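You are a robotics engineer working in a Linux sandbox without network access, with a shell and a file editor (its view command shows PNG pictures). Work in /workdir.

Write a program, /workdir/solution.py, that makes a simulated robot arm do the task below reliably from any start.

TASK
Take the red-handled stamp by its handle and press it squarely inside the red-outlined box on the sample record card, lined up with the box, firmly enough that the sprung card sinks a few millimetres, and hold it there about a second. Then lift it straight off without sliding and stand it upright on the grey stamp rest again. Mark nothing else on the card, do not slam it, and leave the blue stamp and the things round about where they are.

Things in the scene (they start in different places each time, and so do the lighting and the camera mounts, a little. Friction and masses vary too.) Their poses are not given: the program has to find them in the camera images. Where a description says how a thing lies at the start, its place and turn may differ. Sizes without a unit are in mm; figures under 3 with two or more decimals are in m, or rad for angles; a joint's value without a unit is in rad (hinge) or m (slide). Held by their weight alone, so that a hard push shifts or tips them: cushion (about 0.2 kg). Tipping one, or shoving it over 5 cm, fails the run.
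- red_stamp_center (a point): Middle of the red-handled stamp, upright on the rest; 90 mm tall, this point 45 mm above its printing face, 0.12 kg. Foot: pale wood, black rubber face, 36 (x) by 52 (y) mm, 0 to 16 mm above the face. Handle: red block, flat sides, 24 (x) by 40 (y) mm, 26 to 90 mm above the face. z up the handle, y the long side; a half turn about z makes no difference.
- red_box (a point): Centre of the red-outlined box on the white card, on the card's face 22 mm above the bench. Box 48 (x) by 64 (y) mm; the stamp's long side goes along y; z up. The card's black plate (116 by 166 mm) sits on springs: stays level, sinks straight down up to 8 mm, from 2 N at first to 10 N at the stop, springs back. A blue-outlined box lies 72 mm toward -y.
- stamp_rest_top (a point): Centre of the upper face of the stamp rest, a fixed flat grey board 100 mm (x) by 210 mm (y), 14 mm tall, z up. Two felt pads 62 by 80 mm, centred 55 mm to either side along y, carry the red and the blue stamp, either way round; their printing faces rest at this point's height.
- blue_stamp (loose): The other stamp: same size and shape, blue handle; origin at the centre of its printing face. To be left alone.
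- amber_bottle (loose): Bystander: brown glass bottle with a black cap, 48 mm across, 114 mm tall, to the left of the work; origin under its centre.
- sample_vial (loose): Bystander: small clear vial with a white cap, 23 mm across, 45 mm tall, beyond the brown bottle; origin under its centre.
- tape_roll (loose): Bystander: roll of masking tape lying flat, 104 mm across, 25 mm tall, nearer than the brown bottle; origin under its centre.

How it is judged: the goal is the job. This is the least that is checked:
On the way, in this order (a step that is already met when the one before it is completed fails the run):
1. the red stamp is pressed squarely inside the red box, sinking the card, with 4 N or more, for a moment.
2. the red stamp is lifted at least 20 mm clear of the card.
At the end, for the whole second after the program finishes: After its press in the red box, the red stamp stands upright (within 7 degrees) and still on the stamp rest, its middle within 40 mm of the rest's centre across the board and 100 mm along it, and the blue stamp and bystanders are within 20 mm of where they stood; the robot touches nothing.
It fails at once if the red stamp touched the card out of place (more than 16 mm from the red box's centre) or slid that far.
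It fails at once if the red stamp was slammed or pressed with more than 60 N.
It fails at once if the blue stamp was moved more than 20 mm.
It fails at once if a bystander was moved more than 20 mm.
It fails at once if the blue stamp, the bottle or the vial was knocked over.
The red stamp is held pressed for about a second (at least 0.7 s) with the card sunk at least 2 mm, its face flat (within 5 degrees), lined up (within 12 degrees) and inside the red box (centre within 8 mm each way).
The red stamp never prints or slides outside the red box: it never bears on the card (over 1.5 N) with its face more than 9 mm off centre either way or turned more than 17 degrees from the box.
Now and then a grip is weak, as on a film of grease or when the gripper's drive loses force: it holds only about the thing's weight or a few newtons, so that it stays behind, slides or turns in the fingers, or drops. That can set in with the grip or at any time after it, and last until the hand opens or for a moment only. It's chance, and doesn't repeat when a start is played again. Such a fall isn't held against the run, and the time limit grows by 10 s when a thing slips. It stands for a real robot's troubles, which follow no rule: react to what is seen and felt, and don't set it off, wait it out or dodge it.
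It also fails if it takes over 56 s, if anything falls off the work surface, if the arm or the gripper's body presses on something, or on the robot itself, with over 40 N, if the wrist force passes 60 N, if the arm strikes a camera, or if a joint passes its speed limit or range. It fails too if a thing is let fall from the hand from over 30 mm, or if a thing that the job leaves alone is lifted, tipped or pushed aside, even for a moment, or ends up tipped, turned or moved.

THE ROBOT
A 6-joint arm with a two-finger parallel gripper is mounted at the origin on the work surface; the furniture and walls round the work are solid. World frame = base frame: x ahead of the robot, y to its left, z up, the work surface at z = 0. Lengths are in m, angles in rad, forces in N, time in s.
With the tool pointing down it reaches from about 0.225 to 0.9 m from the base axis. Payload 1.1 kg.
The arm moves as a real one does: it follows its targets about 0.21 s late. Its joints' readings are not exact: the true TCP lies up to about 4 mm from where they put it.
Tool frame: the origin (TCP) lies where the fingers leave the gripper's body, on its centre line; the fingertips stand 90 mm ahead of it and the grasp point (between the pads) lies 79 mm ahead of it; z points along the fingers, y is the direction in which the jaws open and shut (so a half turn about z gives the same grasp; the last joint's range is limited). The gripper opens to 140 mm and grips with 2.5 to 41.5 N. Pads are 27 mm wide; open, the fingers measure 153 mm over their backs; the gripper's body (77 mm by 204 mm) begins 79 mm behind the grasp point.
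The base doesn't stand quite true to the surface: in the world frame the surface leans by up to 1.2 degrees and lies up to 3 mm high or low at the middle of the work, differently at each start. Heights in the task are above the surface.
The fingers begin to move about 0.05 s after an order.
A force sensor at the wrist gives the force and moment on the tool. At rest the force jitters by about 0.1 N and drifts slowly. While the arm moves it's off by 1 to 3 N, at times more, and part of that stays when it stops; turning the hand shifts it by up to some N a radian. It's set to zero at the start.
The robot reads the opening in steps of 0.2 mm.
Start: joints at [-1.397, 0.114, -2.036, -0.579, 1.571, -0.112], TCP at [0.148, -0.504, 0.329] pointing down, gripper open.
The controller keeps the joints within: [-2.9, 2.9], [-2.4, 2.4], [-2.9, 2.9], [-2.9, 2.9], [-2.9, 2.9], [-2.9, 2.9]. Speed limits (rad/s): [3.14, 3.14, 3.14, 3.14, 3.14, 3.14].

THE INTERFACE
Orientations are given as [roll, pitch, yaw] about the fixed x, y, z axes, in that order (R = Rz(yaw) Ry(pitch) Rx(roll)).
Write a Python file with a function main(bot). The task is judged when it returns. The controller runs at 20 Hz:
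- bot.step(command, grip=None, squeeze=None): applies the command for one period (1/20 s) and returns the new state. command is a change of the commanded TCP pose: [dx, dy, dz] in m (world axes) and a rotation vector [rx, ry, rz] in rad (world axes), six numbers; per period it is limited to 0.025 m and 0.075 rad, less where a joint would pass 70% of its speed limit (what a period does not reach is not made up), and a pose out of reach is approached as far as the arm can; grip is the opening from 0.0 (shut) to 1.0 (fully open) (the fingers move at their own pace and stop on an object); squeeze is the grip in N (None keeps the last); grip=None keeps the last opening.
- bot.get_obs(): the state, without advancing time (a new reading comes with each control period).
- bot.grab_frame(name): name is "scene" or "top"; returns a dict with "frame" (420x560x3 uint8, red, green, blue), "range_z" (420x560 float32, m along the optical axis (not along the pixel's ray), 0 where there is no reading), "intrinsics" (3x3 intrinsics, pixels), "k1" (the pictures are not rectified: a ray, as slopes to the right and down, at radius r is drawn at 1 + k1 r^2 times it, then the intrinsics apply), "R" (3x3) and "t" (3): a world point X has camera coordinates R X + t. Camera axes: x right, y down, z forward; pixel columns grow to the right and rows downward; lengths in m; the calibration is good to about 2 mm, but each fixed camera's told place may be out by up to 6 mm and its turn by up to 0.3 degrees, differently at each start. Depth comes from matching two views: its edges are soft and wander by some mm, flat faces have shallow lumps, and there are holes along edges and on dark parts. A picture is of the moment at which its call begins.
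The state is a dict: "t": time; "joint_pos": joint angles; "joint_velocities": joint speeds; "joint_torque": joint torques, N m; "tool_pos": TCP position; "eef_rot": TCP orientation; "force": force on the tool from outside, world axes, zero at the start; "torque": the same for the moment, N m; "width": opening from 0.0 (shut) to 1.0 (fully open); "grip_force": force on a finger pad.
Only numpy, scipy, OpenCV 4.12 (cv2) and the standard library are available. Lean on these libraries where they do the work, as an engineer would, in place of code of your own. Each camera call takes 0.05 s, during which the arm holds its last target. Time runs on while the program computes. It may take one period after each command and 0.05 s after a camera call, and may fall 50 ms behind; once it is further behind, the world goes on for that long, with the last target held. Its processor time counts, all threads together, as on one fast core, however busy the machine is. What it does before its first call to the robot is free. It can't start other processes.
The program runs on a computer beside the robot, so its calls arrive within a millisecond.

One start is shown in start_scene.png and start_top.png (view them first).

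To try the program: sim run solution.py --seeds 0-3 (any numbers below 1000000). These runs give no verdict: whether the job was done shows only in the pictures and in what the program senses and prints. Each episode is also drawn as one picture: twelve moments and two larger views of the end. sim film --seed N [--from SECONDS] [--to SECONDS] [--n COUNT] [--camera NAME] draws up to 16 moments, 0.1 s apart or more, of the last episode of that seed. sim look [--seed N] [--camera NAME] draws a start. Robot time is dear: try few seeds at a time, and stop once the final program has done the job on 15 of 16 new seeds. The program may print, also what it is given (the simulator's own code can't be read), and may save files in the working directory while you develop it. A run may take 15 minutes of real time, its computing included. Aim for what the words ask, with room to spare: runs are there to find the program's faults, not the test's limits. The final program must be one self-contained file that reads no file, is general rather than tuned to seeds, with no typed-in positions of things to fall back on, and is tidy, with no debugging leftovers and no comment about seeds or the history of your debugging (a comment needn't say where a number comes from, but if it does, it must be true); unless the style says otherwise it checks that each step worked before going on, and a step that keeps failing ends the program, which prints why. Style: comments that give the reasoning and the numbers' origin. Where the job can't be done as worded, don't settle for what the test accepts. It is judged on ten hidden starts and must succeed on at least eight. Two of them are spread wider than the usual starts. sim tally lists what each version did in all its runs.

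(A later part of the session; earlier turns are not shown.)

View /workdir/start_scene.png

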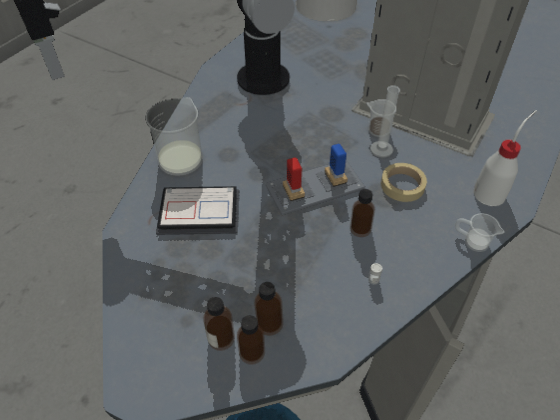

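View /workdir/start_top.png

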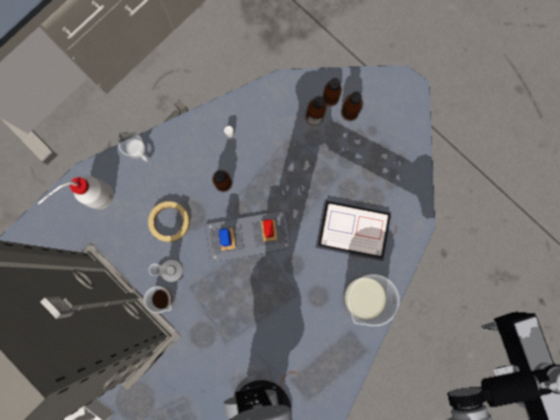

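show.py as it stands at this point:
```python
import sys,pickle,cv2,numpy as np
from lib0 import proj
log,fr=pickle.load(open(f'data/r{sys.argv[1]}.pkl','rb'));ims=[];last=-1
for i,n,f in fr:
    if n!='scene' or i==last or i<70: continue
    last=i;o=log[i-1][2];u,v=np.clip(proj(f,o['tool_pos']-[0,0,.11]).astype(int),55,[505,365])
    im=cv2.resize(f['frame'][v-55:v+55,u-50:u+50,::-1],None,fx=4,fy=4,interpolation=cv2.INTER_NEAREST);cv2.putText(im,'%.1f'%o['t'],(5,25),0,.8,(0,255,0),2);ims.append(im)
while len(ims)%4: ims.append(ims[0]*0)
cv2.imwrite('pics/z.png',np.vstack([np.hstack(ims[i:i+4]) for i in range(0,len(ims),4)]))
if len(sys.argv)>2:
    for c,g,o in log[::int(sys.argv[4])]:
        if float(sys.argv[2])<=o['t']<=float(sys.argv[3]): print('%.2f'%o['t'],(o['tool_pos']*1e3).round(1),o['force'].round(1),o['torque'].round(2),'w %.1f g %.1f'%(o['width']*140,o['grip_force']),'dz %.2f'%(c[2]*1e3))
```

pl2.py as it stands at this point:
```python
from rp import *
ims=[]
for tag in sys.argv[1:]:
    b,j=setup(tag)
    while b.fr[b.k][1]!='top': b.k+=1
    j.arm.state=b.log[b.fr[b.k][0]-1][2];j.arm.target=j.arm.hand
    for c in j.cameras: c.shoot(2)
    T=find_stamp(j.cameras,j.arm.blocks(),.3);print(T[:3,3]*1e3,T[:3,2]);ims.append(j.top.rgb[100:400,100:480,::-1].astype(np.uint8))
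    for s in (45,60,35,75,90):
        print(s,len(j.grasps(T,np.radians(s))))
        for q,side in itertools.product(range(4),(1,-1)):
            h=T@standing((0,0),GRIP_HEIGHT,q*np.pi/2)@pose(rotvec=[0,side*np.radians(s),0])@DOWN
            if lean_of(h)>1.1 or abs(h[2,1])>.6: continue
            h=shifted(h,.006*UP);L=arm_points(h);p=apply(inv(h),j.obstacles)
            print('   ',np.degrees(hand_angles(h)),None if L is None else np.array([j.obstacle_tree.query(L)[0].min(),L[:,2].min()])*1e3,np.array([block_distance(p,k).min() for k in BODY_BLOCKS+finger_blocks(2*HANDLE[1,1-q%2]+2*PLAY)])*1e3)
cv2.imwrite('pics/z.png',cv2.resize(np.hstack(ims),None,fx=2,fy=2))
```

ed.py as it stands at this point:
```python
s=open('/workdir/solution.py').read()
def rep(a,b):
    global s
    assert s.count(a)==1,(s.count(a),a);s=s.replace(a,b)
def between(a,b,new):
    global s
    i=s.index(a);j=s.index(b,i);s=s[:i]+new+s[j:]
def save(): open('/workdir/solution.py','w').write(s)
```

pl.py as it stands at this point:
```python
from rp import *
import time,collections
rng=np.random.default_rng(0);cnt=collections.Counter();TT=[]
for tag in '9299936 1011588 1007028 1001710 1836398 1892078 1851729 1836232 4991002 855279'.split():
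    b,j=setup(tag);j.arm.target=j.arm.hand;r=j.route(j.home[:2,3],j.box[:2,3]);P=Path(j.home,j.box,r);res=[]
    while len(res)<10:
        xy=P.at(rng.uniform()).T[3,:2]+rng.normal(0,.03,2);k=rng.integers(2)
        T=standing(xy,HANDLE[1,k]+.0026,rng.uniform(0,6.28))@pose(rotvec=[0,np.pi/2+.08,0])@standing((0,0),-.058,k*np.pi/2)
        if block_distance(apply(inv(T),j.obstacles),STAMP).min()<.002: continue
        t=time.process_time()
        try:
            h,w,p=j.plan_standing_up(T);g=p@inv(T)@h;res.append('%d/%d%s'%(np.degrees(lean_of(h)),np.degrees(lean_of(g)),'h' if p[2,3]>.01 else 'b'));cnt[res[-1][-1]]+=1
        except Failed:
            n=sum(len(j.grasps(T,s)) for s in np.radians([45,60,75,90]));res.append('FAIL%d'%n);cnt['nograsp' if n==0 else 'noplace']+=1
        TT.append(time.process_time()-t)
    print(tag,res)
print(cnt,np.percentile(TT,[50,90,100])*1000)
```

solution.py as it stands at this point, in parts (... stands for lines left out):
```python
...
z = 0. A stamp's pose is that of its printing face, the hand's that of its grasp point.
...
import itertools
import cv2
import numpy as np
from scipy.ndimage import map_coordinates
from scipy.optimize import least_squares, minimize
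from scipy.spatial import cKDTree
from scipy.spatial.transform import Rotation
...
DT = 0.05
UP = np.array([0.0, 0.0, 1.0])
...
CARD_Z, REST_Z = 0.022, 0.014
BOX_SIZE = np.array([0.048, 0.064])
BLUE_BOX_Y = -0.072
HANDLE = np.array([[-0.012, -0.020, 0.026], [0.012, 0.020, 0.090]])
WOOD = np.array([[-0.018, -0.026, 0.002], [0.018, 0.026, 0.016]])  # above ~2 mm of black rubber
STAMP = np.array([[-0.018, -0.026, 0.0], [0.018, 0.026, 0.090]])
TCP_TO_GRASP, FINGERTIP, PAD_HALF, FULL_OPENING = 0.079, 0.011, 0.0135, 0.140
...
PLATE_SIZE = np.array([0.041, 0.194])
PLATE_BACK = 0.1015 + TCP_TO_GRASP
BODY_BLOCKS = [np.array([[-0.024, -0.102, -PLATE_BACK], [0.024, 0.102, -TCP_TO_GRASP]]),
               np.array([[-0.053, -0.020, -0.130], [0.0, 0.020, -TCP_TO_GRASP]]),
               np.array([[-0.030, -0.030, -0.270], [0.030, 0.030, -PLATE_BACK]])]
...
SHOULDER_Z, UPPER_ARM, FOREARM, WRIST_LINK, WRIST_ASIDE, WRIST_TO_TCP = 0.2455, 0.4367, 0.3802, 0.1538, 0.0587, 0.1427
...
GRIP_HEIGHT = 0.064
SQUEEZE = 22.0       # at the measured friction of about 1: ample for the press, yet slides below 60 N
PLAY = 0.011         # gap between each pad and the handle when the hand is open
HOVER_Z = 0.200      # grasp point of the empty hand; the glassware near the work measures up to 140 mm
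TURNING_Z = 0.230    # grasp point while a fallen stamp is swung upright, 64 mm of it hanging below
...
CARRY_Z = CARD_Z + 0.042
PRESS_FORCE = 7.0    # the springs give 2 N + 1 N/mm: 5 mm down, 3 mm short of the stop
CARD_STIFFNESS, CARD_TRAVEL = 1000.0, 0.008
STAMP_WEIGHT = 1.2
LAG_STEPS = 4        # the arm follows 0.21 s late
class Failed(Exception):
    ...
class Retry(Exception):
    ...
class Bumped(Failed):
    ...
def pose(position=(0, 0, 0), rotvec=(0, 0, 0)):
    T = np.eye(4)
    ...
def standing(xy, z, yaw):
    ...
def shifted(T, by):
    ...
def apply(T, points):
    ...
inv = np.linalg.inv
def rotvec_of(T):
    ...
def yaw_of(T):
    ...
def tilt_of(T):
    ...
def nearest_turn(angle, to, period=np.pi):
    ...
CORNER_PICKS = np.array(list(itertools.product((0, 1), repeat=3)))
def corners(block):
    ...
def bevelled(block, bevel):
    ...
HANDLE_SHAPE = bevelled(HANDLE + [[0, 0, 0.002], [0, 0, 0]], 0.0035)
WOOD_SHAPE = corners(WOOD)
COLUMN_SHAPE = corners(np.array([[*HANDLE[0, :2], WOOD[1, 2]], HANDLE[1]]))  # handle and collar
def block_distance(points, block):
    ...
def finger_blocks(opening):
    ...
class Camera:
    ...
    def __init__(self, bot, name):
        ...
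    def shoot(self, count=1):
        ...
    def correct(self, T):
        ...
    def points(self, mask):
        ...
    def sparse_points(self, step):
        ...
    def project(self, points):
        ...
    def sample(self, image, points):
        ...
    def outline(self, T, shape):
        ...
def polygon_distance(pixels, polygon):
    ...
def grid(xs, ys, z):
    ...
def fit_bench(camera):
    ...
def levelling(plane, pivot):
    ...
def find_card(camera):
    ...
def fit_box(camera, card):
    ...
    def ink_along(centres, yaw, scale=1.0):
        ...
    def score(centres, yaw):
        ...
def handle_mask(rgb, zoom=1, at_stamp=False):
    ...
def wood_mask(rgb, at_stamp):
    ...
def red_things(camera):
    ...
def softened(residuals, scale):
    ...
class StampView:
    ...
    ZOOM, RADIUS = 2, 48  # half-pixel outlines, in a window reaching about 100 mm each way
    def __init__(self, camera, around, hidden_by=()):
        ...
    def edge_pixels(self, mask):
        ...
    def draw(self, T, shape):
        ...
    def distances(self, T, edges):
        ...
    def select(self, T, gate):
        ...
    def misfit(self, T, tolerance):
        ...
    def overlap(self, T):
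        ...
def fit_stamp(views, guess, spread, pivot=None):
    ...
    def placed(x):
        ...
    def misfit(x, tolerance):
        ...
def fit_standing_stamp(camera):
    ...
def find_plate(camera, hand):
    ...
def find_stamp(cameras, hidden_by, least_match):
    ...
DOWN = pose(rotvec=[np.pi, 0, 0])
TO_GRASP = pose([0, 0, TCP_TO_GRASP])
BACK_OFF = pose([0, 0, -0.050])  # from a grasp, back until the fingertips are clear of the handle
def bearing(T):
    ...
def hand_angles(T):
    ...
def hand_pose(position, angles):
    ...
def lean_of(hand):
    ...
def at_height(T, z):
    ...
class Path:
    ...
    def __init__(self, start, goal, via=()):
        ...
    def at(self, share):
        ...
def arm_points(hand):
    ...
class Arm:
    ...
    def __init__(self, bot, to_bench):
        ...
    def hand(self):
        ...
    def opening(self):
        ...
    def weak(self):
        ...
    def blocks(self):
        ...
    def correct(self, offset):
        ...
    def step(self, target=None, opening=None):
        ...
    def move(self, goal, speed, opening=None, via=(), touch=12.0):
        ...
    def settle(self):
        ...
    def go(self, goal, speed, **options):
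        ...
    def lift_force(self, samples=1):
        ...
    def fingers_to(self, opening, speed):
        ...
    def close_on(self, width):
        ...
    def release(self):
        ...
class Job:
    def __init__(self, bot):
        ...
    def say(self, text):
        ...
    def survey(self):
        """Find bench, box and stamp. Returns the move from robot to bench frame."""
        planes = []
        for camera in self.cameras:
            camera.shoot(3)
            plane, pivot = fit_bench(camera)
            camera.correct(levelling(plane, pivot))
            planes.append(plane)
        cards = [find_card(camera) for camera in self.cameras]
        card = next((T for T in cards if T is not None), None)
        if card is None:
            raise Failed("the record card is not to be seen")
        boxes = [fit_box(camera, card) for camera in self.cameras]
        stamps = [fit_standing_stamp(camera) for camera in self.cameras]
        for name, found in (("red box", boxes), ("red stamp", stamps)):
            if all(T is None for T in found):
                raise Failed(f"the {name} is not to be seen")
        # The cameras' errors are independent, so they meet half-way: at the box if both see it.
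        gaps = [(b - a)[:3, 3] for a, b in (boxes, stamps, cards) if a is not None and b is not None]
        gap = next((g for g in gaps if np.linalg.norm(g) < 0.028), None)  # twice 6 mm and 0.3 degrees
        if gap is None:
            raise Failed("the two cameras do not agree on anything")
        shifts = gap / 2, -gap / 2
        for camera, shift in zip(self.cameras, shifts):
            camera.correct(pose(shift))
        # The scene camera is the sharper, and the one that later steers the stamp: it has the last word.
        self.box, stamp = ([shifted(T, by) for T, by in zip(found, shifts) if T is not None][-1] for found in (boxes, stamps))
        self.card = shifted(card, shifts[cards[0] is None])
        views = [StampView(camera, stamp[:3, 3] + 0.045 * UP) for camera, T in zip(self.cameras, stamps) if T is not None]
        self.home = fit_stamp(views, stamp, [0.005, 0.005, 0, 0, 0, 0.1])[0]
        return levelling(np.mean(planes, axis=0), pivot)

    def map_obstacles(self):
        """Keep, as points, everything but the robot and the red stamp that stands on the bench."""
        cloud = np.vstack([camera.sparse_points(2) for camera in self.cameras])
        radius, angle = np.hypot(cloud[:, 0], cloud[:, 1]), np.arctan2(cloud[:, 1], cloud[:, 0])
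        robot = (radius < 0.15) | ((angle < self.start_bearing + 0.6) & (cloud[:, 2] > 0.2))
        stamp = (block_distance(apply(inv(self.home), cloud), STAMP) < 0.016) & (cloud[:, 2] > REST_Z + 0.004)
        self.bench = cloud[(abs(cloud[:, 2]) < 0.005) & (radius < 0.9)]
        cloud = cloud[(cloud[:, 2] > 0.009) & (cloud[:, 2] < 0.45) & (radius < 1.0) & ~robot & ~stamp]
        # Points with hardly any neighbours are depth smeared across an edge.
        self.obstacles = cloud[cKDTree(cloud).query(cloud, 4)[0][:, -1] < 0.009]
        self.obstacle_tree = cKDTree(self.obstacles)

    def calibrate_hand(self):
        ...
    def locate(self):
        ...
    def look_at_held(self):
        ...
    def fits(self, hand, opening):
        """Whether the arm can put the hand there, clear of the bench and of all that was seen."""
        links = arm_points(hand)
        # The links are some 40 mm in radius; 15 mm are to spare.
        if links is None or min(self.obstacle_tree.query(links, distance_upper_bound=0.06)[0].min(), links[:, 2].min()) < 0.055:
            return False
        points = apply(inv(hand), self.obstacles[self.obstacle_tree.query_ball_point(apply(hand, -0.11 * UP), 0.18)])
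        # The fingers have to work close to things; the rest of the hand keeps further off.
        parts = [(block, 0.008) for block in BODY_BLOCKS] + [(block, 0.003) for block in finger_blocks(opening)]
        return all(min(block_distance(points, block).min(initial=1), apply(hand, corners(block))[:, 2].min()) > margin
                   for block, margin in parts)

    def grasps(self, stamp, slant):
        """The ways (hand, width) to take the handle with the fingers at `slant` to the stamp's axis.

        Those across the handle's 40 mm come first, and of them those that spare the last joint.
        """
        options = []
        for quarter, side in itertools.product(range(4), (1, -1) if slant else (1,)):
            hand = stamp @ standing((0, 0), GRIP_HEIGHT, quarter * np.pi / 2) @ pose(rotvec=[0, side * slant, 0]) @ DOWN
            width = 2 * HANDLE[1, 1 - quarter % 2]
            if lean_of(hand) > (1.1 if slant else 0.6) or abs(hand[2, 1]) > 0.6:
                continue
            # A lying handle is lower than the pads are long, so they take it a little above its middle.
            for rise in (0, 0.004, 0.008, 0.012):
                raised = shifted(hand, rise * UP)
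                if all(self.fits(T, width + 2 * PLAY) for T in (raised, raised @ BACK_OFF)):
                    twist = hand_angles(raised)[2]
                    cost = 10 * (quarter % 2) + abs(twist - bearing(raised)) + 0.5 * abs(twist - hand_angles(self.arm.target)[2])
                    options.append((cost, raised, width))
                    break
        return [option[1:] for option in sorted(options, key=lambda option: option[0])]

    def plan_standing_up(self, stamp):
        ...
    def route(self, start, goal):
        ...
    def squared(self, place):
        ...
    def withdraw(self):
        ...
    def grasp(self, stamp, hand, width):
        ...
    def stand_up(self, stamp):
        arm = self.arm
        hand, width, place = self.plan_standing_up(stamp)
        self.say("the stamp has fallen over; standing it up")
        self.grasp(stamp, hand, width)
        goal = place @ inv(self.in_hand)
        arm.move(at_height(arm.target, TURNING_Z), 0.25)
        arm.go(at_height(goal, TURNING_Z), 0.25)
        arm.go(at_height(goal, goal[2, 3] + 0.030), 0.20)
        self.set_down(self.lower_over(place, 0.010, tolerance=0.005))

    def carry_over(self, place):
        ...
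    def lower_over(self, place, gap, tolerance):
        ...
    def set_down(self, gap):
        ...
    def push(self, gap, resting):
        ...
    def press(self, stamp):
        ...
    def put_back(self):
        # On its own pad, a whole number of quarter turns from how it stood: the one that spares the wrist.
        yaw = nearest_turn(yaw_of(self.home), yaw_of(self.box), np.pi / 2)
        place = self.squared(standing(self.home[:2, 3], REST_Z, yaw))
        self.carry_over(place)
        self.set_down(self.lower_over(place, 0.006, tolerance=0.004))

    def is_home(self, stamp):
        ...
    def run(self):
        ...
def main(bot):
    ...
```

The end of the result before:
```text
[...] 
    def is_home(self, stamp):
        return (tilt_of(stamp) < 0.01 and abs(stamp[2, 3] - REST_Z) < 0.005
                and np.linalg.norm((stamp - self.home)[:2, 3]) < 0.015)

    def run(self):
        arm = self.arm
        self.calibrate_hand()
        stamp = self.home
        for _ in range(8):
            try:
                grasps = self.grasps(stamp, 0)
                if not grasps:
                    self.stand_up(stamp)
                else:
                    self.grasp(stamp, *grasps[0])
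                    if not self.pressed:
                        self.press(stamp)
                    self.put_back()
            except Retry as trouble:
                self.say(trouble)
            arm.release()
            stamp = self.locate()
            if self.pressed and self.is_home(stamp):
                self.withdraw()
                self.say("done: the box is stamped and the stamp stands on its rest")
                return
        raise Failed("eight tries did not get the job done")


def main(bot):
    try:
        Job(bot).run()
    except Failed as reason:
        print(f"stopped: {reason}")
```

```bash
cd /workdir; python3 show.py 2530608 14.2 15.7 2; python3 show.py 5219768 17.3 19.9 2; python3 pl2.py 2530608; python3 -c "
import pickle,numpy as np
for t in ('753826','1975770'):
    l,_=pickle.load(open(f'data/r{t}.pkl','rb'));print(np.abs([o['joint_pos'] for c,g,o in l]).max(0))"
```

View /workdir/pics/z.png

```text
14.26 [ 542.  -328.4  160.2] [-0.5 -0.  -1.3] [-0.01 -0.01  0.  ] w 40.1 g 22.0 dz -0.70
14.36 [ 542.3 -328.5  159.2] [-0.3  0.9  1.1] [0.22 0.04 0.  ] w 40.1 g 22.0 dz -0.70
14.46 [ 542.5 -328.5  158.2] [-0.6  1.   1.9] [ 0.2   0.16 -0.  ] w 40.1 g 22.0 dz -0.51
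14.56 [ 542.5 -328.5  157. ] [-1.1  1.   2.8] [ 0.29  0.18 -0.01] w 40.1 g 22.0 dz -0.40
14.66 [ 542.5 -328.5  156. ] [-0.9  1.3  4.2] [ 0.38  0.2  -0.  ] w 40.1 g 22.0 dz -0.19
14.76 [ 542.5 -328.5  155.2] [-1.3  1.6  4.7] [0.41 0.17 0.02] w 40.1 g 22.0 dz -0.03
14.86 [ 542.6 -328.5  154.7] [-0.3  1.8  5. ] [ 0.43  0.03 -0.  ] w 40.1 g 22.0 dz -0.07
14.96 [ 542.6 -328.5  154.3] [-0.4  1.9  5. ] [ 0.42 -0.02  0.01] w 40.1 g 22.0 dz -0.06
15.06 [ 542.6 -328.5  154.1] [-0.   1.9  5.2] [ 0.44 -0.03 -0.  ] w 40.1 g 22.0 dz -0.07
15.16 [ 542.6 -328.5  153.9] [-0.1  1.8  5.1] [ 0.46 -0.05  0.01] w 40.1 g 22.0 dz -0.03
15.26 [ 542.6 -328.5  153.8] [-0.1  2.   5.1] [ 0.45 -0.02  0.01] w 40.1 g 22.0 dz -0.11
15.36 [ 542.6 -328.5  153.7] [-0.1  1.8  5.2] [ 0.45 -0.05  0.01] w 40.1 g 22.0 dz -0.05
15.46 [ 542.6 -328.5  153.6] [0.  1.9 5.2] [ 0.46 -0.03  0.  ] w 40.1 g 22.0 dz -0.06
15.56 [ 542.6 -328.5  153.5] [-0.1  1.9  4.9] [ 0.45 -0.05 -0.01] w 40.1 g 22.0 dz -0.10
15.66 [ 542.6 -328.5  153.4] [0.  1.9 5. ] [ 0.44 -0.04 -0.01] w 40.1 g 22.0 dz 1.30
17.32 [ 546.  -378.8  153.9] [-0.4 -0.3  0.1] [ 0.   -0.02 -0.  ] w 54.5 g 0.0 dz 0.00
17.43 [ 546.  -378.8  154. ] [-0.4 -0.2 -0. ] [-0.    0.    0.02] w 48.3 g 0.0 dz 0.00
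17.52 [ 546.  -378.8  154.1] [-0.3 -0.2 -0. ] [ 0.   -0.03  0.01] w 41.9 g 0.0 dz 0.00
17.62 [ 546.  -378.8  154.1] [-0.3 -0.3 -0.4] [-0.03 -0.04  0.01] w 40.3 g 22.0 dz 0.00
17.73 [ 546.  -378.8  154.1] [-0.2 -0.3 -0.2] [-0.03 -0.04 -0.02] w 40.3 g 22.0 dz 0.00
17.82 [ 546.  -378.8  154.1] [-0.2 -0.4 -0.2] [-0.04 -0.05 -0.01] w 40.3 g 22.0 dz 0.00
17.93 [ 546.  -378.8  154.1] [-0.3 -0.3 -0.3] [-0.02 -0.03 -0.02] w 40.3 g 22.0 dz 0.00
18.02 [ 546.  -378.8  154.1] [-0.2 -0.2 -0.3] [-0.04 -0.05  0.  ] w 40.3 g 22.0 dz -0.70
18.12 [ 546.  -378.8  154.1] [-0.2 -0.3 -0.3] [-0.03 -0.03  0.  ] w 40.3 g 22.0 dz -0.70
18.23 [ 546.1 -378.8  154.1] [-0.8  0.2  0.9] [0.19 0.09 0.01] w 40.3 g 22.0 dz -0.70
18.32 [ 546.3 -378.9  153.3] [-1.5  0.4  1.8] [0.23 0.23 0.02] w 40.3 g 22.0 dz -0.61
18.43 [ 546.5 -379.1  152. ] [-1.3  0.5  2.7] [0.3  0.27 0.03] w 40.3 g 22.0 dz -0.34
18.52 [ 546.7 -379.2  150.9] [-1.4  1.   3.8] [0.37 0.32 0.04] w 40.3 g 22.0 dz -0.23
18.62 [ 546.7 -379.2  150. ] [-1.9  1.3  4.9] [0.41 0.31 0.03] w 40.3 g 22.0 dz -0.04
18.73 [ 546.7 -379.2  149.4] [-1.6  1.   5.5] [0.37 0.26 0.01] w 40.3 g 22.0 dz 0.07
18.82 [ 546.7 -379.2  149.1] [-1.9  1.1  5.8] [0.4  0.31 0.03] w 40.3 g 22.0 dz 0.03
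18.93 [ 546.7 -379.2  149.1] [-1.9  1.2  5.8] [0.43 0.31 0.04] w 40.3 g 22.0 dz 0.04
19.02 [ 546.7 -379.2  149.1] [-1.9  1.2  5.8] [0.41 0.31 0.05] w 40.3 g 22.0 dz 0.04
19.12 [ 546.7 -379.2  149.1] [-1.9  1.1  5.8] [0.42 0.31 0.03] w 40.3 g 22.0 dz 0.06
19.23 [ 546.7 -379.2  149.1] [-1.9  1.1  5.7] [0.42 0.3  0.05] w 40.3 g 22.0 dz 0.02
19.32 [ 546.7 -379.2  149.1] [-1.8  1.2  5.8] [0.41 0.3  0.04] w 40.3 g 22.0 dz 0.05
19.43 [ 546.7 -379.2  149.1] [-1.9  1.2  5.9] [0.42 0.28 0.04] w 40.3 g 22.0 dz 0.06
19.52 [ 546.7 -379.2  149.1] [-1.8  1.2  5.8] [0.4  0.29 0.05] w 40.3 g 22.0 dz 0.56
19.62 [ 546.7 -379.2  149.1] [-1.8  1.1  5.8] [0.42 0.31 0.03] w 40.3 g 22.0 dz 1.80
19.73 [ 546.6 -379.2  149.9] [-0.5 -0.2  4.6] [0.04 0.01 0.03] w 40.3 g 22.0 dz 0.56
19.82 [ 546.4 -379.1  151.9] [ 0.3 -1.6  3.4] [-0.29 -0.23  0.  ] w 40.3 g 22.0 dz 1.61
[ 445.7 -220.3   25.9] [-0.1 -1.  -0.1]
45 0
    [-49.6   0.   84.8] None [ 28.3  32.2 132.3  -1.4  49.8]
    [ 49.6  -0.  -95.2] [149.8 170.5] [ 28.3  59.4 132.3  49.8  -1.4]
60 0
    [-34.6   0.   84.8] [135.2 209.3] [ 17.   49.3 120.4  -1.4  49.7]
    [ 34.6  -0.  -95.2] [135.2 209.3] [ 17.   70.5 120.4  49.7  -1.4]
35 0
    [-59.6   0.   84.8] None [ 22.2  22.7 121.7  -1.4  49.8]
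    [ 59.6  -0.  -95.2] [165.4 139. ] [ 22.2  49.6 121.7  49.8  -1.4]
75 0
    [-19.6   0.   84.8] [129.  235.6] [  9.5  65.5 115.1  -1.3  49.5]
    [ 19.6  -0.  -95.2] [129.  235.6] [  9.5  78.8 115.1  49.5  -1.3]
90 0
    [-4.6 -0.  84.8] [123.  247.7] [  9.5  80.4 111.5  -1.3  49.2]
    [  4.6  -0.  -95.2] [123.  247.7] [  9.5  81.8 111.5  49.2  -1.3]
[1.39700731 0.58599996 2.15645771 0.99611372 1.57079877 1.05081776]
[1.39699562 0.88953935 2.53902544 2.21932575 1.58167431 1.17295193]
```

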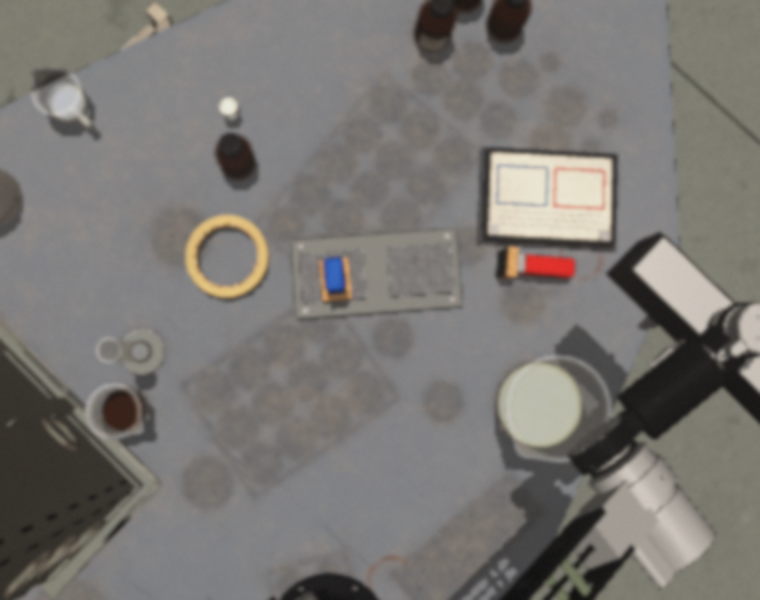

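```bash
cd /workdir; python3 - <<'E'
from ed import *
between("            # A lying handle is lower","                raised = shifted",'''            # Next to the bench or the card's edge the pads have to take a lying handle above its
            # middle; at its upper face, 11 mm of them or more still bear on it.
            for rise in np.arange(0, HANDLE[1, quarter % 2] + 0.001, 0.004):
''')
rep('''                    twist = hand_angles(raised)[2]
                    cost = 10 * (quarter % 2) + abs(twist - bearing(raised)) + 0.5 * abs(twist - hand_angles(self.arm.target)[2])
''','''                    yaw, yaw_now = hand_angles(raised)[2], hand_angles(self.arm.target)[2]
                    cost = 10 * (quarter % 2) + abs(yaw - bearing(raised)) + 0.5 * abs(yaw - yaw_now)
''')
rep('"the stamp has fallen over; standing it up"','"the stamp cannot be taken from above; standing it up from the side"')
rep('''        if links is None or min(self.obstacle_tree.query(links, distance_upper_bound=0.06)[0].min(), links[:, 2].min()) < 0.055:
            return False
        points = apply(inv(hand), self.obstacles[self.obstacle_tree.query_ball_point(apply(hand, -0.11 * UP), 0.18)])
''','''        if links is None or links[:, 2].min() < 0.055 or any(self.obstacle_tree.query_ball_point(links, 0.055)):
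            return False
        nearby = self.obstacle_tree.query_ball_point(apply(hand, -0.11 * UP), 0.18)
        points = apply(inv(hand), self.obstacles[nearby])
''')
rep('''        self.box, stamp = ([shifted(T, by) for T, by in zip(found, shifts) if T is not None][-1] for found in (boxes, stamps))
''','''        self.box, stamp = ([shifted(T, by) for T, by in zip(found, shifts) if T is not None][-1]
                           for found in (boxes, stamps))
''')
rep('''        views = [StampView(camera, stamp[:3, 3] + 0.045 * UP) for camera, T in zip(self.cameras, stamps) if T is not None]
''','''        views = [StampView(camera, stamp[:3, 3] + 0.045 * UP)
                 for camera, T in zip(self.cameras, stamps) if T is not None]
''')
rep('"""Keep, as points, everything but the robot and the red stamp that stands on the bench."""','"""Keep, as points, all that stands on the bench except the robot and the red stamp."""')
rep("# On its own pad, a whole number of quarter turns from how it stood: the one that spares the wrist.","# On its own pad, by whole quarter turns as near as may be to how it lay in the box: held\n        # that way round it stays in the scene camera's view.")
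save()
E
python3 pl.py | tail -1; python3 pl2.py 2530608 | grep -v '^  '; sim run solution.py --seeds 100-107 | grep -v drawn
```

```text
Counter({'h': 76, 'b': 10, 'nograsp': 9, 'noplace': 5}) [ 74.6 169.7 396.2]
[ 445.7 -220.3   25.9] [-0.1 -1.  -0.1]
45 1
60 2
35 1
75 2
90 2
seed 100: ran (24.85 s, 0.2 s of it while the program computed)
  peaks (forces smoothed over 0.04 s; joint_speed as a share of its limit): {'wrist_N': 6.65, 'joint_speed': 0.36}
  printed:
     12.6 s  lined up to 1.9 mm, 11 mm above its place
     15.0 s  pressed and held at 7.2 N
     20.2 s  lined up to 1.8 mm, 8 mm above its place
     23.6 s  done: the box is stamped and the stamp stands on its rest
seed 101: ran (25.11 s, 0.16 s of it while the program computed)
  peaks (forces smoothed over 0.04 s; joint_speed as a share of its limit): {'wrist_N': 6.23, 'joint_speed': 0.37}
  printed:
     12.8 s  lined up to 0.6 mm, 9 mm above its place
     15.2 s  pressed and held at 7.3 N
     20.5 s  lined up to 1.0 mm, 7 mm above its place
     23.8 s  done: the box is stamped and the stamp stands on its rest
seed 102: ran (30.53 s, 0.23 s of it while the program computed)
  peaks (forces smoothed over 0.04 s; joint_speed as a share of its limit): {'wrist_N': 7.04, 'joint_speed': 0.37}
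  printed:
     16.2 s  lined up to 0.4 mm, 9 mm above its place
     18.5 s  pressed and held at 7.1 N
     25.9 s  lined up to 1.1 mm, 8 mm above its place
     29.2 s  done: the box is stamped and the stamp stands on its rest
seed 103: ran (26.15 s, 0.15 s of it while the program computed)
  peaks (forces smoothed over 0.04 s; joint_speed as a share of its limit): {'wrist_N': 10.72, 'joint_speed': 0.36}
  printed:
     13.2 s  lined up to 0.5 mm, 8 mm above its place
     15.5 s  pressed and held at 7.1 N
     21.8 s  lined up to 0.8 mm, 6 mm above its place
     24.9 s  done: the box is stamped and the stamp stands on its rest
seed 104: ran (26.67 s, 0.17 s of it while the program computed)
  peaks (forces smoothed over 0.04 s; joint_speed as a share of its limit): {'wrist_N': 8.95, 'joint_speed': 0.36}
  printed:
     13.7 s  lined up to 1.6 mm, 11 mm above its place
     16.1 s  pressed and held at 7.2 N
     22.1 s  lined up to 0.6 mm, 7 mm above its place
     25.4 s  done: the box is stamped and the stamp stands on its rest
seed 105: ran (25.01 s, 0.11 s of it while the program computed)
  peaks (forces smoothed over 0.04 s; joint_speed as a share of its limit): {'wrist_N': 9.51, 'joint_speed': 0.37}
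  printed:
     13.1 s  lined up to 1.1 mm, 10 mm above its place
     15.3 s  pressed and held at 7.2 N
     20.4 s  lined up to 0.9 mm, 7 mm above its place
     23.7 s  done: the box is stamped and the stamp stands on its rest
seed 106: ran (24.8 s, 0.25 s of it while the program computed)
  peaks (forces smoothed over 0.04 s; joint_speed as a share of its limit): {'wrist_N': 9.58, 'joint_speed': 0.37}
  printed:
     12.8 s  lined up to 0.9 mm, 9 mm above its place
     15.2 s  pressed and held at 7.1 N
     20.4 s  lined up to 0.6 mm, 6 mm above its place
     23.5 s  done: the box is stamped and the stamp stands on its rest
seed 107: ran (25.72 s, 0.17 s of it while the program computed)
  peaks (forces smoothed over 0.04 s; joint_speed as a share of its limit): {'wrist_N': 9.42, 'joint_speed': 0.36}
  printed:
     12.8 s  lined up to 1.4 mm, 10 mm above its place
     15.2 s  pressed and held at 7.1 N
     21.3 s  lined up to 0.9 mm, 7 mm above its place
     24.4 s  done: the box is stamped and the stamp stands on its rest
8 run
```

```bash
cd /workdir; sim run solution.py --seeds 108-115 | grep -v drawn | tee r2.txt; sim tally | tail -4
```

```text
seed 108: ran (29.86 s, 0.11 s of it while the program computed)
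  peaks (forces smoothed over 0.04 s; joint_speed as a share of its limit): {'wrist_N': 9.21, 'joint_speed': 0.37}
  printed:
     15.5 s  lined up to 1.4 mm, 11 mm above its place
     18.0 s  pressed and held at 7.1 N
     25.3 s  lined up to 1.2 mm, 5 mm above its place
     28.6 s  done: the box is stamped and the stamp stands on its rest
seed 109: ran (27.21 s, 0.16 s of it while the program computed)
  peaks (forces smoothed over 0.04 s; joint_speed as a share of its limit): {'wrist_N': 6.33, 'joint_speed': 0.37}
  printed:
     14.2 s  lined up to 0.5 mm, 9 mm above its place
     16.5 s  pressed and held at 7.0 N
     22.8 s  lined up to 0.7 mm, 7 mm above its place
     25.9 s  done: the box is stamped and the stamp stands on its rest
seed 110: ran (27.16 s, 0.21 s of it while the program computed)
  peaks (forces smoothed over 0.04 s; joint_speed as a share of its limit): {'wrist_N': 5.82, 'joint_speed': 0.37}
  printed:
     14.0 s  lined up to 1.6 mm, 10 mm above its place
     16.2 s  pressed and held at 7.2 N
     22.6 s  lined up to 1.1 mm, 7 mm above its place
     25.9 s  done: the box is stamped and the stamp stands on its rest
seed 111: ran (27.73 s, 0.18 s of it while the program computed)
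  peaks (forces smoothed over 0.04 s; joint_speed as a share of its limit): {'wrist_N': 9.48, 'joint_speed': 0.38}
  printed:
     14.6 s  lined up to 0.4 mm, 9 mm above its place
     17.0 s  pressed and held at 7.1 N
     23.3 s  lined up to 0.3 mm, 6 mm above its place
     26.4 s  done: the box is stamped and the stamp stands on its rest
seed 112: ran (24.59 s, 0.29 s of it while the program computed)
  peaks (forces smoothed over 0.04 s; joint_speed as a share of its limit): {'wrist_N': 6.24, 'joint_speed': 0.45}
  printed:
     12.7 s  lined up to 1.7 mm, 10 mm above its place
     15.0 s  pressed and held at 7.3 N
     20.0 s  lined up to 1.5 mm, 8 mm above its place
     23.3 s  done: the box is stamped and the stamp stands on its rest
seed 113: ran (30.79 s, 0.19 s of it while the program computed)
  peaks (forces smoothed over 0.04 s; joint_speed as a share of its limit): {'wrist_N': 6.17, 'joint_speed': 0.37}
  printed:
     16.1 s  lined up to 1.2 mm, 9 mm above its place
     18.4 s  pressed and held at 7.3 N
     26.2 s  lined up to 0.9 mm, 7 mm above its place
     29.5 s  done: the box is stamped and the stamp stands on its rest
seed 114: ran (24.93 s, 0.28 s of it while the program computed)
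  peaks (forces smoothed over 0.04 s; joint_speed as a share of its limit): {'wrist_N': 14.68, 'joint_speed': 0.37}
  printed:
     12.5 s  lined up to 0.3 mm, 9 mm above its place
     14.9 s  pressed and held at 7.0 N
     20.2 s  lined up to 2.4 mm, 9 mm above its place
     23.6 s  done: the box is stamped and the stamp stands on its rest
seed 115: ran (25.93 s, 0.38 s of it while the program computed)
  peaks (forces smoothed over 0.04 s; joint_speed as a share of its limit): {'wrist_N': 6.51, 'joint_speed': 0.36}
  printed:
     13.1 s  lined up to 0.4 mm, 9 mm above its place
     15.4 s  pressed and held at 7.2 N
     21.2 s  lined up to 1.0 mm, 8 mm above its place
     24.6 s  done: the box is stamped and the stamp stands on its rest
8 run
version 10, f1.py: 1 runs, on seeds 15; peak wrist force 8 N, highest fall 0 mm, largest shift of a thing to be left alone 0 mm
version 11, f2.py: 1 runs, on seeds 16; peak wrist force 7 N, highest fall 3 mm, largest shift of a thing to be left alone 0 mm
version 12, f3.py: 2 runs, on seeds 12,17; peak wrist force 6 N, highest fall 29 mm, largest shift of a thing to be left alone 0 mm
version 13, solution.py as it stands: 16 runs, on seeds 100-115; peak wrist force 15 N, highest fall 0 mm, largest shift of a thing to be left alone 0 mm
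```

```bash
cd /workdir; cat > chk.py <<'E'
import subprocess,cv2,numpy as np,re
T=dict(zip(range(100,116),[15.0,15.2,18.5,15.5,16.1,15.3,15.2,15.2,18.0,16.5,16.2,17.0,15.0,18.4,14.9,15.4]))
E=dict(zip(range(100,116),[24.8,25.1,30.5,26.1,26.6,25,24.7,25.7,29.8,27.2,27.1,27.7,24.5,30.7,24.9,25.9]))
A=[];B=[]
for s,t in T.items():
    out=subprocess.run(f'sim film --seed {s} --from {t-.2} --to {E[s]} --n 2 --camera scene',shell=True,capture_output=True,text=True).stdout
    im=cv2.imread(re.search(r'/\S+png',out).group());h,w=im.shape[:2]
    for L,p in ((A,im[:,:w//2]),(B,im[:,w//2:])):
        q=p.astype(int);m=((q[...,2]>1.6*q[...,1]+5)&(abs(q[...,1]-q[...,0])<.2*(q[...,2]-q[...,1]))).astype(np.uint8);m[:,int(.8*p.shape[1]):]=0;m=cv2.morphologyEx(m,cv2.MORPH_OPEN,np.ones((3,3)))
        n,l,st,c=cv2.connectedComponentsWithStats(m);x,y=c[1+st[1:,4].argmax()].astype(int)
        k=cv2.resize(p[y-25:y+50,x-37:x+38],None,fx=5,fy=5,interpolation=cv2.INTER_CUBIC);cv2.putText(k,str(s),(4,22),0,.7,(0,255,0),2);L.append(k)
for n,L in(('z',A),('h',B)): cv2.imwrite(f'pics/{n}.png',np.vstack([np.hstack(L[i:i+4]) for i in range(0,16,4)]))
print(h,w)
E
python3 chk.py; sim tally; grep -n -i -e seed -e DEV solution.py; python3 -m pyflakes solution.py 2>&1 | head; sed -n 1,75p solution.py
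```

View /workdir/pics/z.png

View /workdir/pics/h.png

```text
450 1200
versions 1-1: 10 runs
version 2, cap2.py: 1 runs, on seeds 5; peak wrist force 0 N, highest fall 0 mm, largest shift of a thing to be left alone 0 mm
version 3, dev.py: 12 runs, on seeds 0-10; peak wrist force 27 N, highest fall 0 mm, largest shift of a thing to be left alone 0 mm
version 4, f1.py: 4 runs, on seeds 0,3-4; peak wrist force 13 N, highest fall 45 mm, largest shift of a thing to be left alone 0 mm
version 5, f2.py: 1 runs, on seeds 3; peak wrist force 10 N, highest fall 0 mm, largest shift of a thing to be left alone 0 mm
version 6, f1.py: 3 runs, on seeds 4,11-12; peak wrist force 6 N, highest fall 39 mm, largest shift of a thing to be left alone 0 mm
version 7, f2.py: 1 runs, on seeds 13; peak wrist force 7 N, highest fall 13 mm, largest shift of a thing to be left alone 0 mm
version 8, f3.py: 1 runs, on seeds 14; peak wrist force 9 N, highest fall 0 mm, largest shift of a thing to be left alone 0 mm
version 9, f4.py: 6 runs, on seeds 0,5-6,8; peak wrist force 10 N, highest fall 26 mm, largest shift of a thing to be left alone 0 mm
version 10, f1.py: 1 runs, on seeds 15; peak wrist force 8 N, highest fall 0 mm, largest shift of a thing to be left alone 0 mm
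version 11, f2.py: 1 runs, on seeds 16; peak wrist force 7 N, highest fall 3 mm, largest shift of a thing to be left alone 0 mm
version 12, f3.py: 2 runs, on seeds 12,17; peak wrist force 6 N, highest fall 29 mm, largest shift of a thing to be left alone 0 mm
version 13, solution.py as it stands: 16 runs, on seeds 100-115; peak wrist force 15 N, highest fall 0 mm, largest shift of a thing to be left alone 0 mm
"""Stamp the red box on the record card and stand the stamp back on its rest.

The face has to land within 8 mm, but each camera may be out by more than that and the arm by
4 mm. So nothing rests on absolute calibration: both cameras are tied to the bench and to each
other, the hand is tied to the cameras, and the held stamp is then steered onto the box by looking
at it. The grip may go weak at any time, so every step checks the stamp and, if it has slipped,
the program finds it again and takes it up afresh.

All poses are 4x4 matrices in the bench frame: the robot's frame, levelled so that the bench is
z = 0. A stamp's pose is that of its printing face, the hand's that of its grasp point.
"""
import itertools

import cv2
import numpy as np
from scipy.ndimage import map_coordinates
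from scipy.optimize import least_squares, minimize
from scipy.spatial import cKDTree
from scipy.spatial.transform import Rotation

cv2.setNumThreads(1)

DT = 0.05
UP = np.array([0.0, 0.0, 1.0])

# Sizes from the task sheet. A block is (low corner, high corner) in its owner's frame.
CARD_Z, REST_Z = 0.022, 0.014
BOX_SIZE = np.array([0.048, 0.064])
BLUE_BOX_Y = -0.072
HANDLE = np.array([[-0.012, -0.020, 0.026], [0.012, 0.020, 0.090]])
WOOD = np.array([[-0.018, -0.026, 0.002], [0.018, 0.026, 0.016]])  # above ~2 mm of black rubber
STAMP = np.array([[-0.018, -0.026, 0.0], [0.018, 0.026, 0.090]])
TCP_TO_GRASP, FINGERTIP, PAD_HALF, FULL_OPENING = 0.079, 0.011, 0.0135, 0.140

# Measured in camera pictures of the hand: the white plate on the back of the gripper's body, the
# body itself, the lug on one side that makes up its 77 mm, and the wrist behind it.
PLATE_SIZE = np.array([0.041, 0.194])
PLATE_BACK = 0.1015 + TCP_TO_GRASP
BODY_BLOCKS = [np.array([[-0.024, -0.102, -PLATE_BACK], [0.024, 0.102, -TCP_TO_GRASP]]),
               np.array([[-0.053, -0.020, -0.130], [0.0, 0.020, -TCP_TO_GRASP]]),
               np.array([[-0.030, -0.030, -0.270], [0.030, 0.030, -PLATE_BACK]])]

# Link lengths, fitted to logged joint angles and TCP poses.
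SHOULDER_Z, UPPER_ARM, FOREARM, WRIST_LINK, WRIST_ASIDE, WRIST_TO_TCP = 0.2455, 0.4367, 0.3802, 0.1538, 0.0587, 0.1427

# The stamp is held across the handle's 40 mm. At the box the long gripper body then lies across
# the scene camera's line of sight and hides nothing. At this height the pads are well down the
# handle, and the body (79 mm higher) still passes over the 114 mm bottle.
GRIP_HEIGHT = 0.064
SQUEEZE = 22.0       # at the measured friction of about 1: ample for the press, yet slides below 60 N
PLAY = 0.011         # gap between each pad and the handle when the hand is open
HOVER_Z = 0.200      # grasp point of the empty hand; the glassware near the work measures up to 140 mm
TURNING_Z = 0.230    # grasp point while a fallen stamp is swung upright, 64 mm of it hanging below
# Low, so that a stamp that drops tends to land on its foot, yet so high that one that slides down
# to the fingertips (37 mm) still does not touch the card.
CARRY_Z = CARD_Z + 0.042
PRESS_FORCE = 7.0    # the springs give 2 N + 1 N/mm: 5 mm down, 3 mm short of the stop
CARD_STIFFNESS, CARD_TRAVEL = 1000.0, 0.008
STAMP_WEIGHT = 1.2
LAG_STEPS = 4        # the arm follows 0.21 s late


class Failed(Exception):
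    """The job cannot go on."""


class Retry(Exception):
    """A step did not work; the stamp is out of the hand or supported, so it may be let go."""


class Bumped(Failed):
    """The hand met something on its way, and has backed off."""


# ---------------------------------------------------------------------------------- geometry
```

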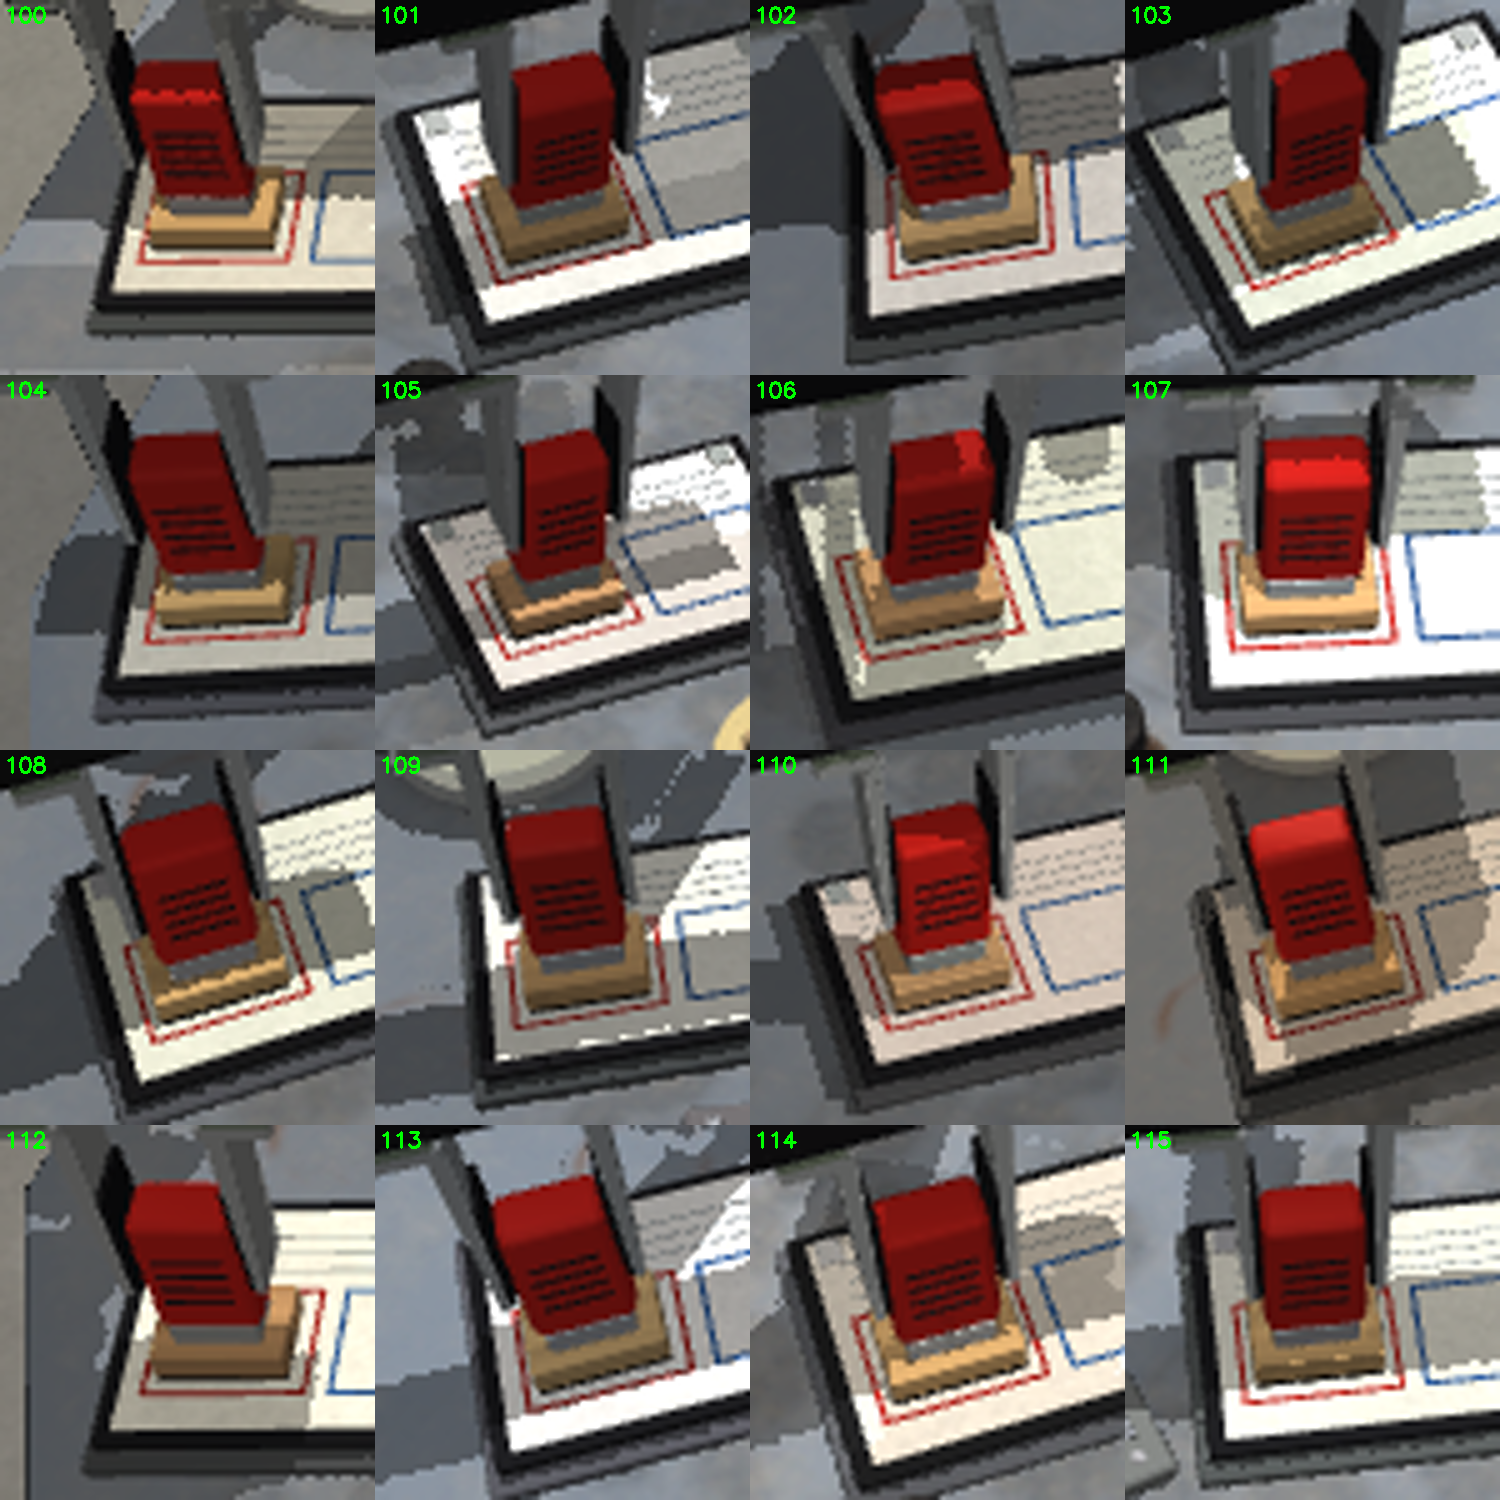

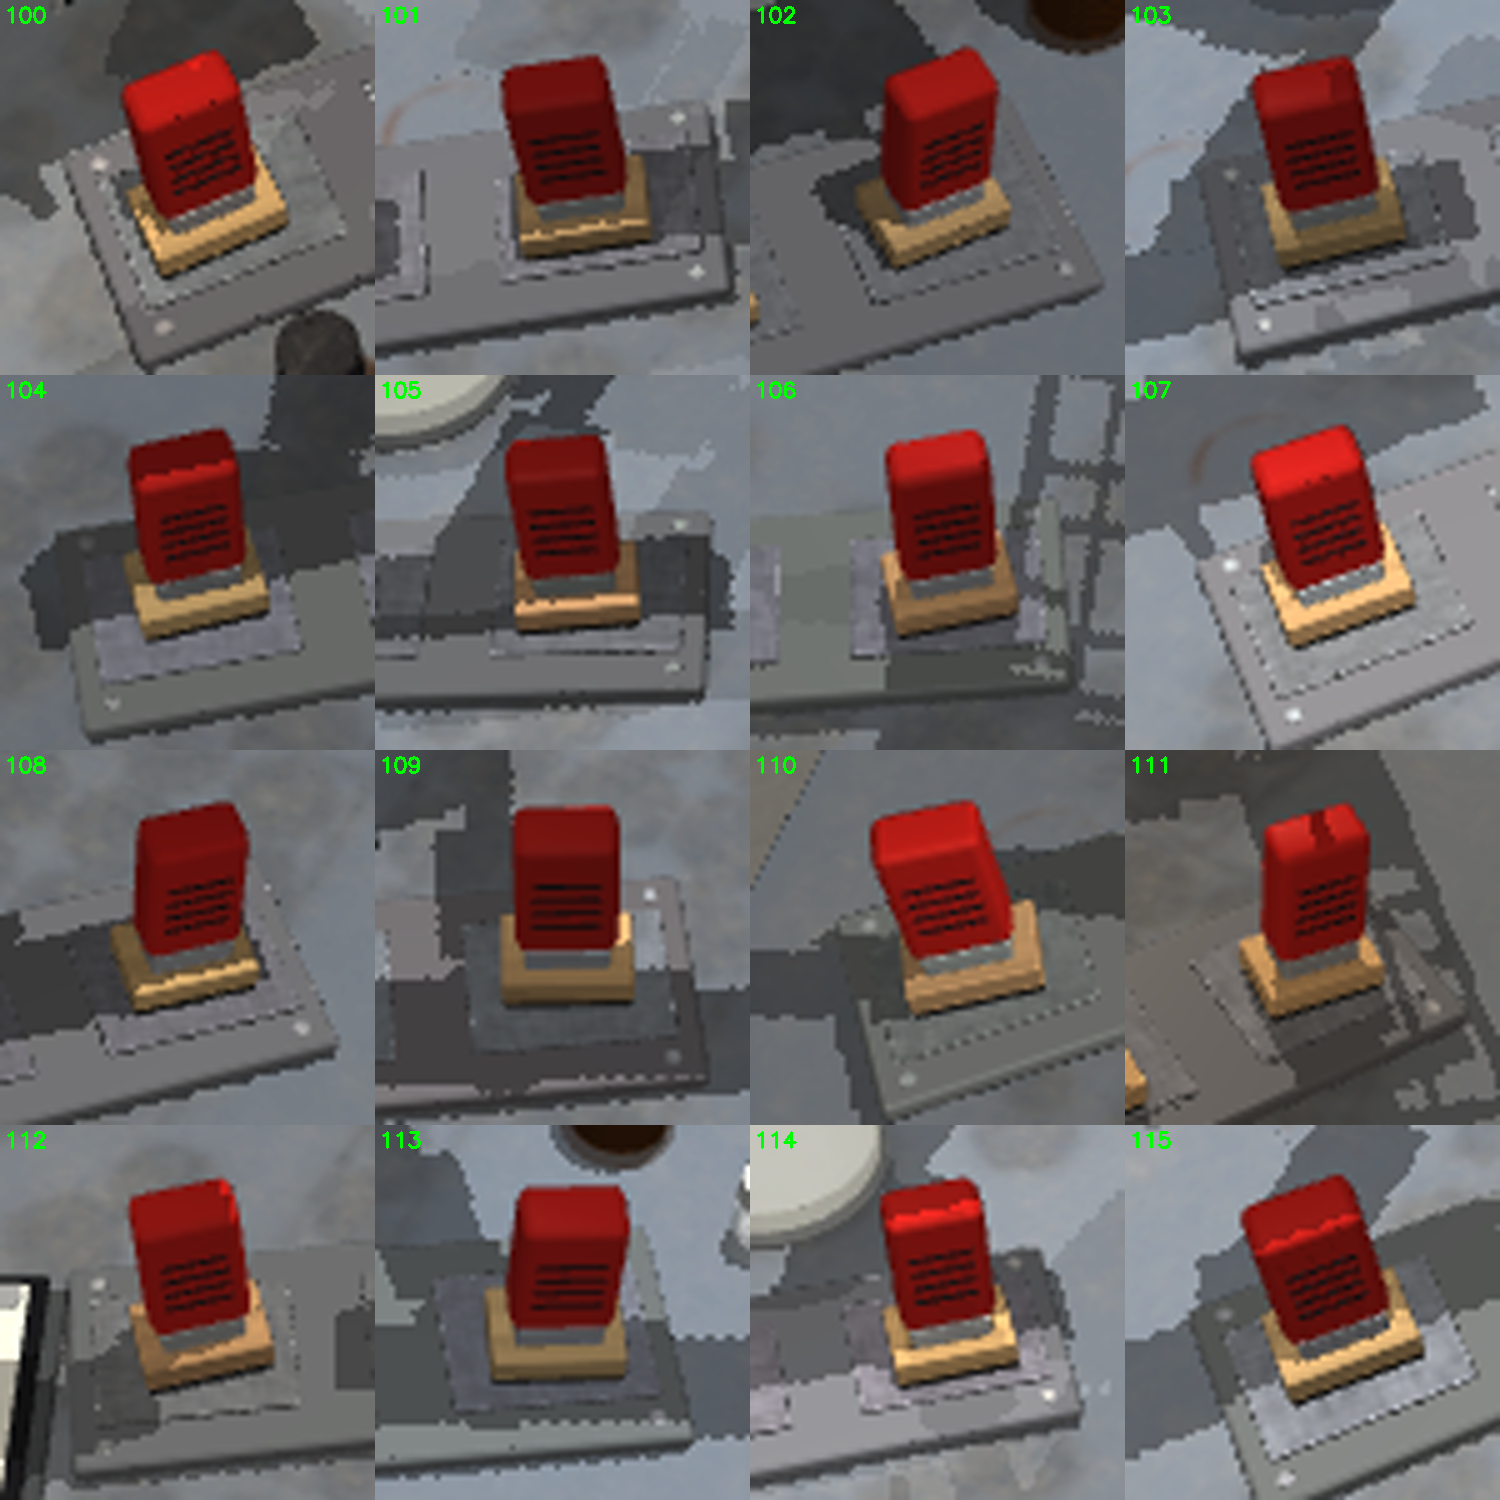

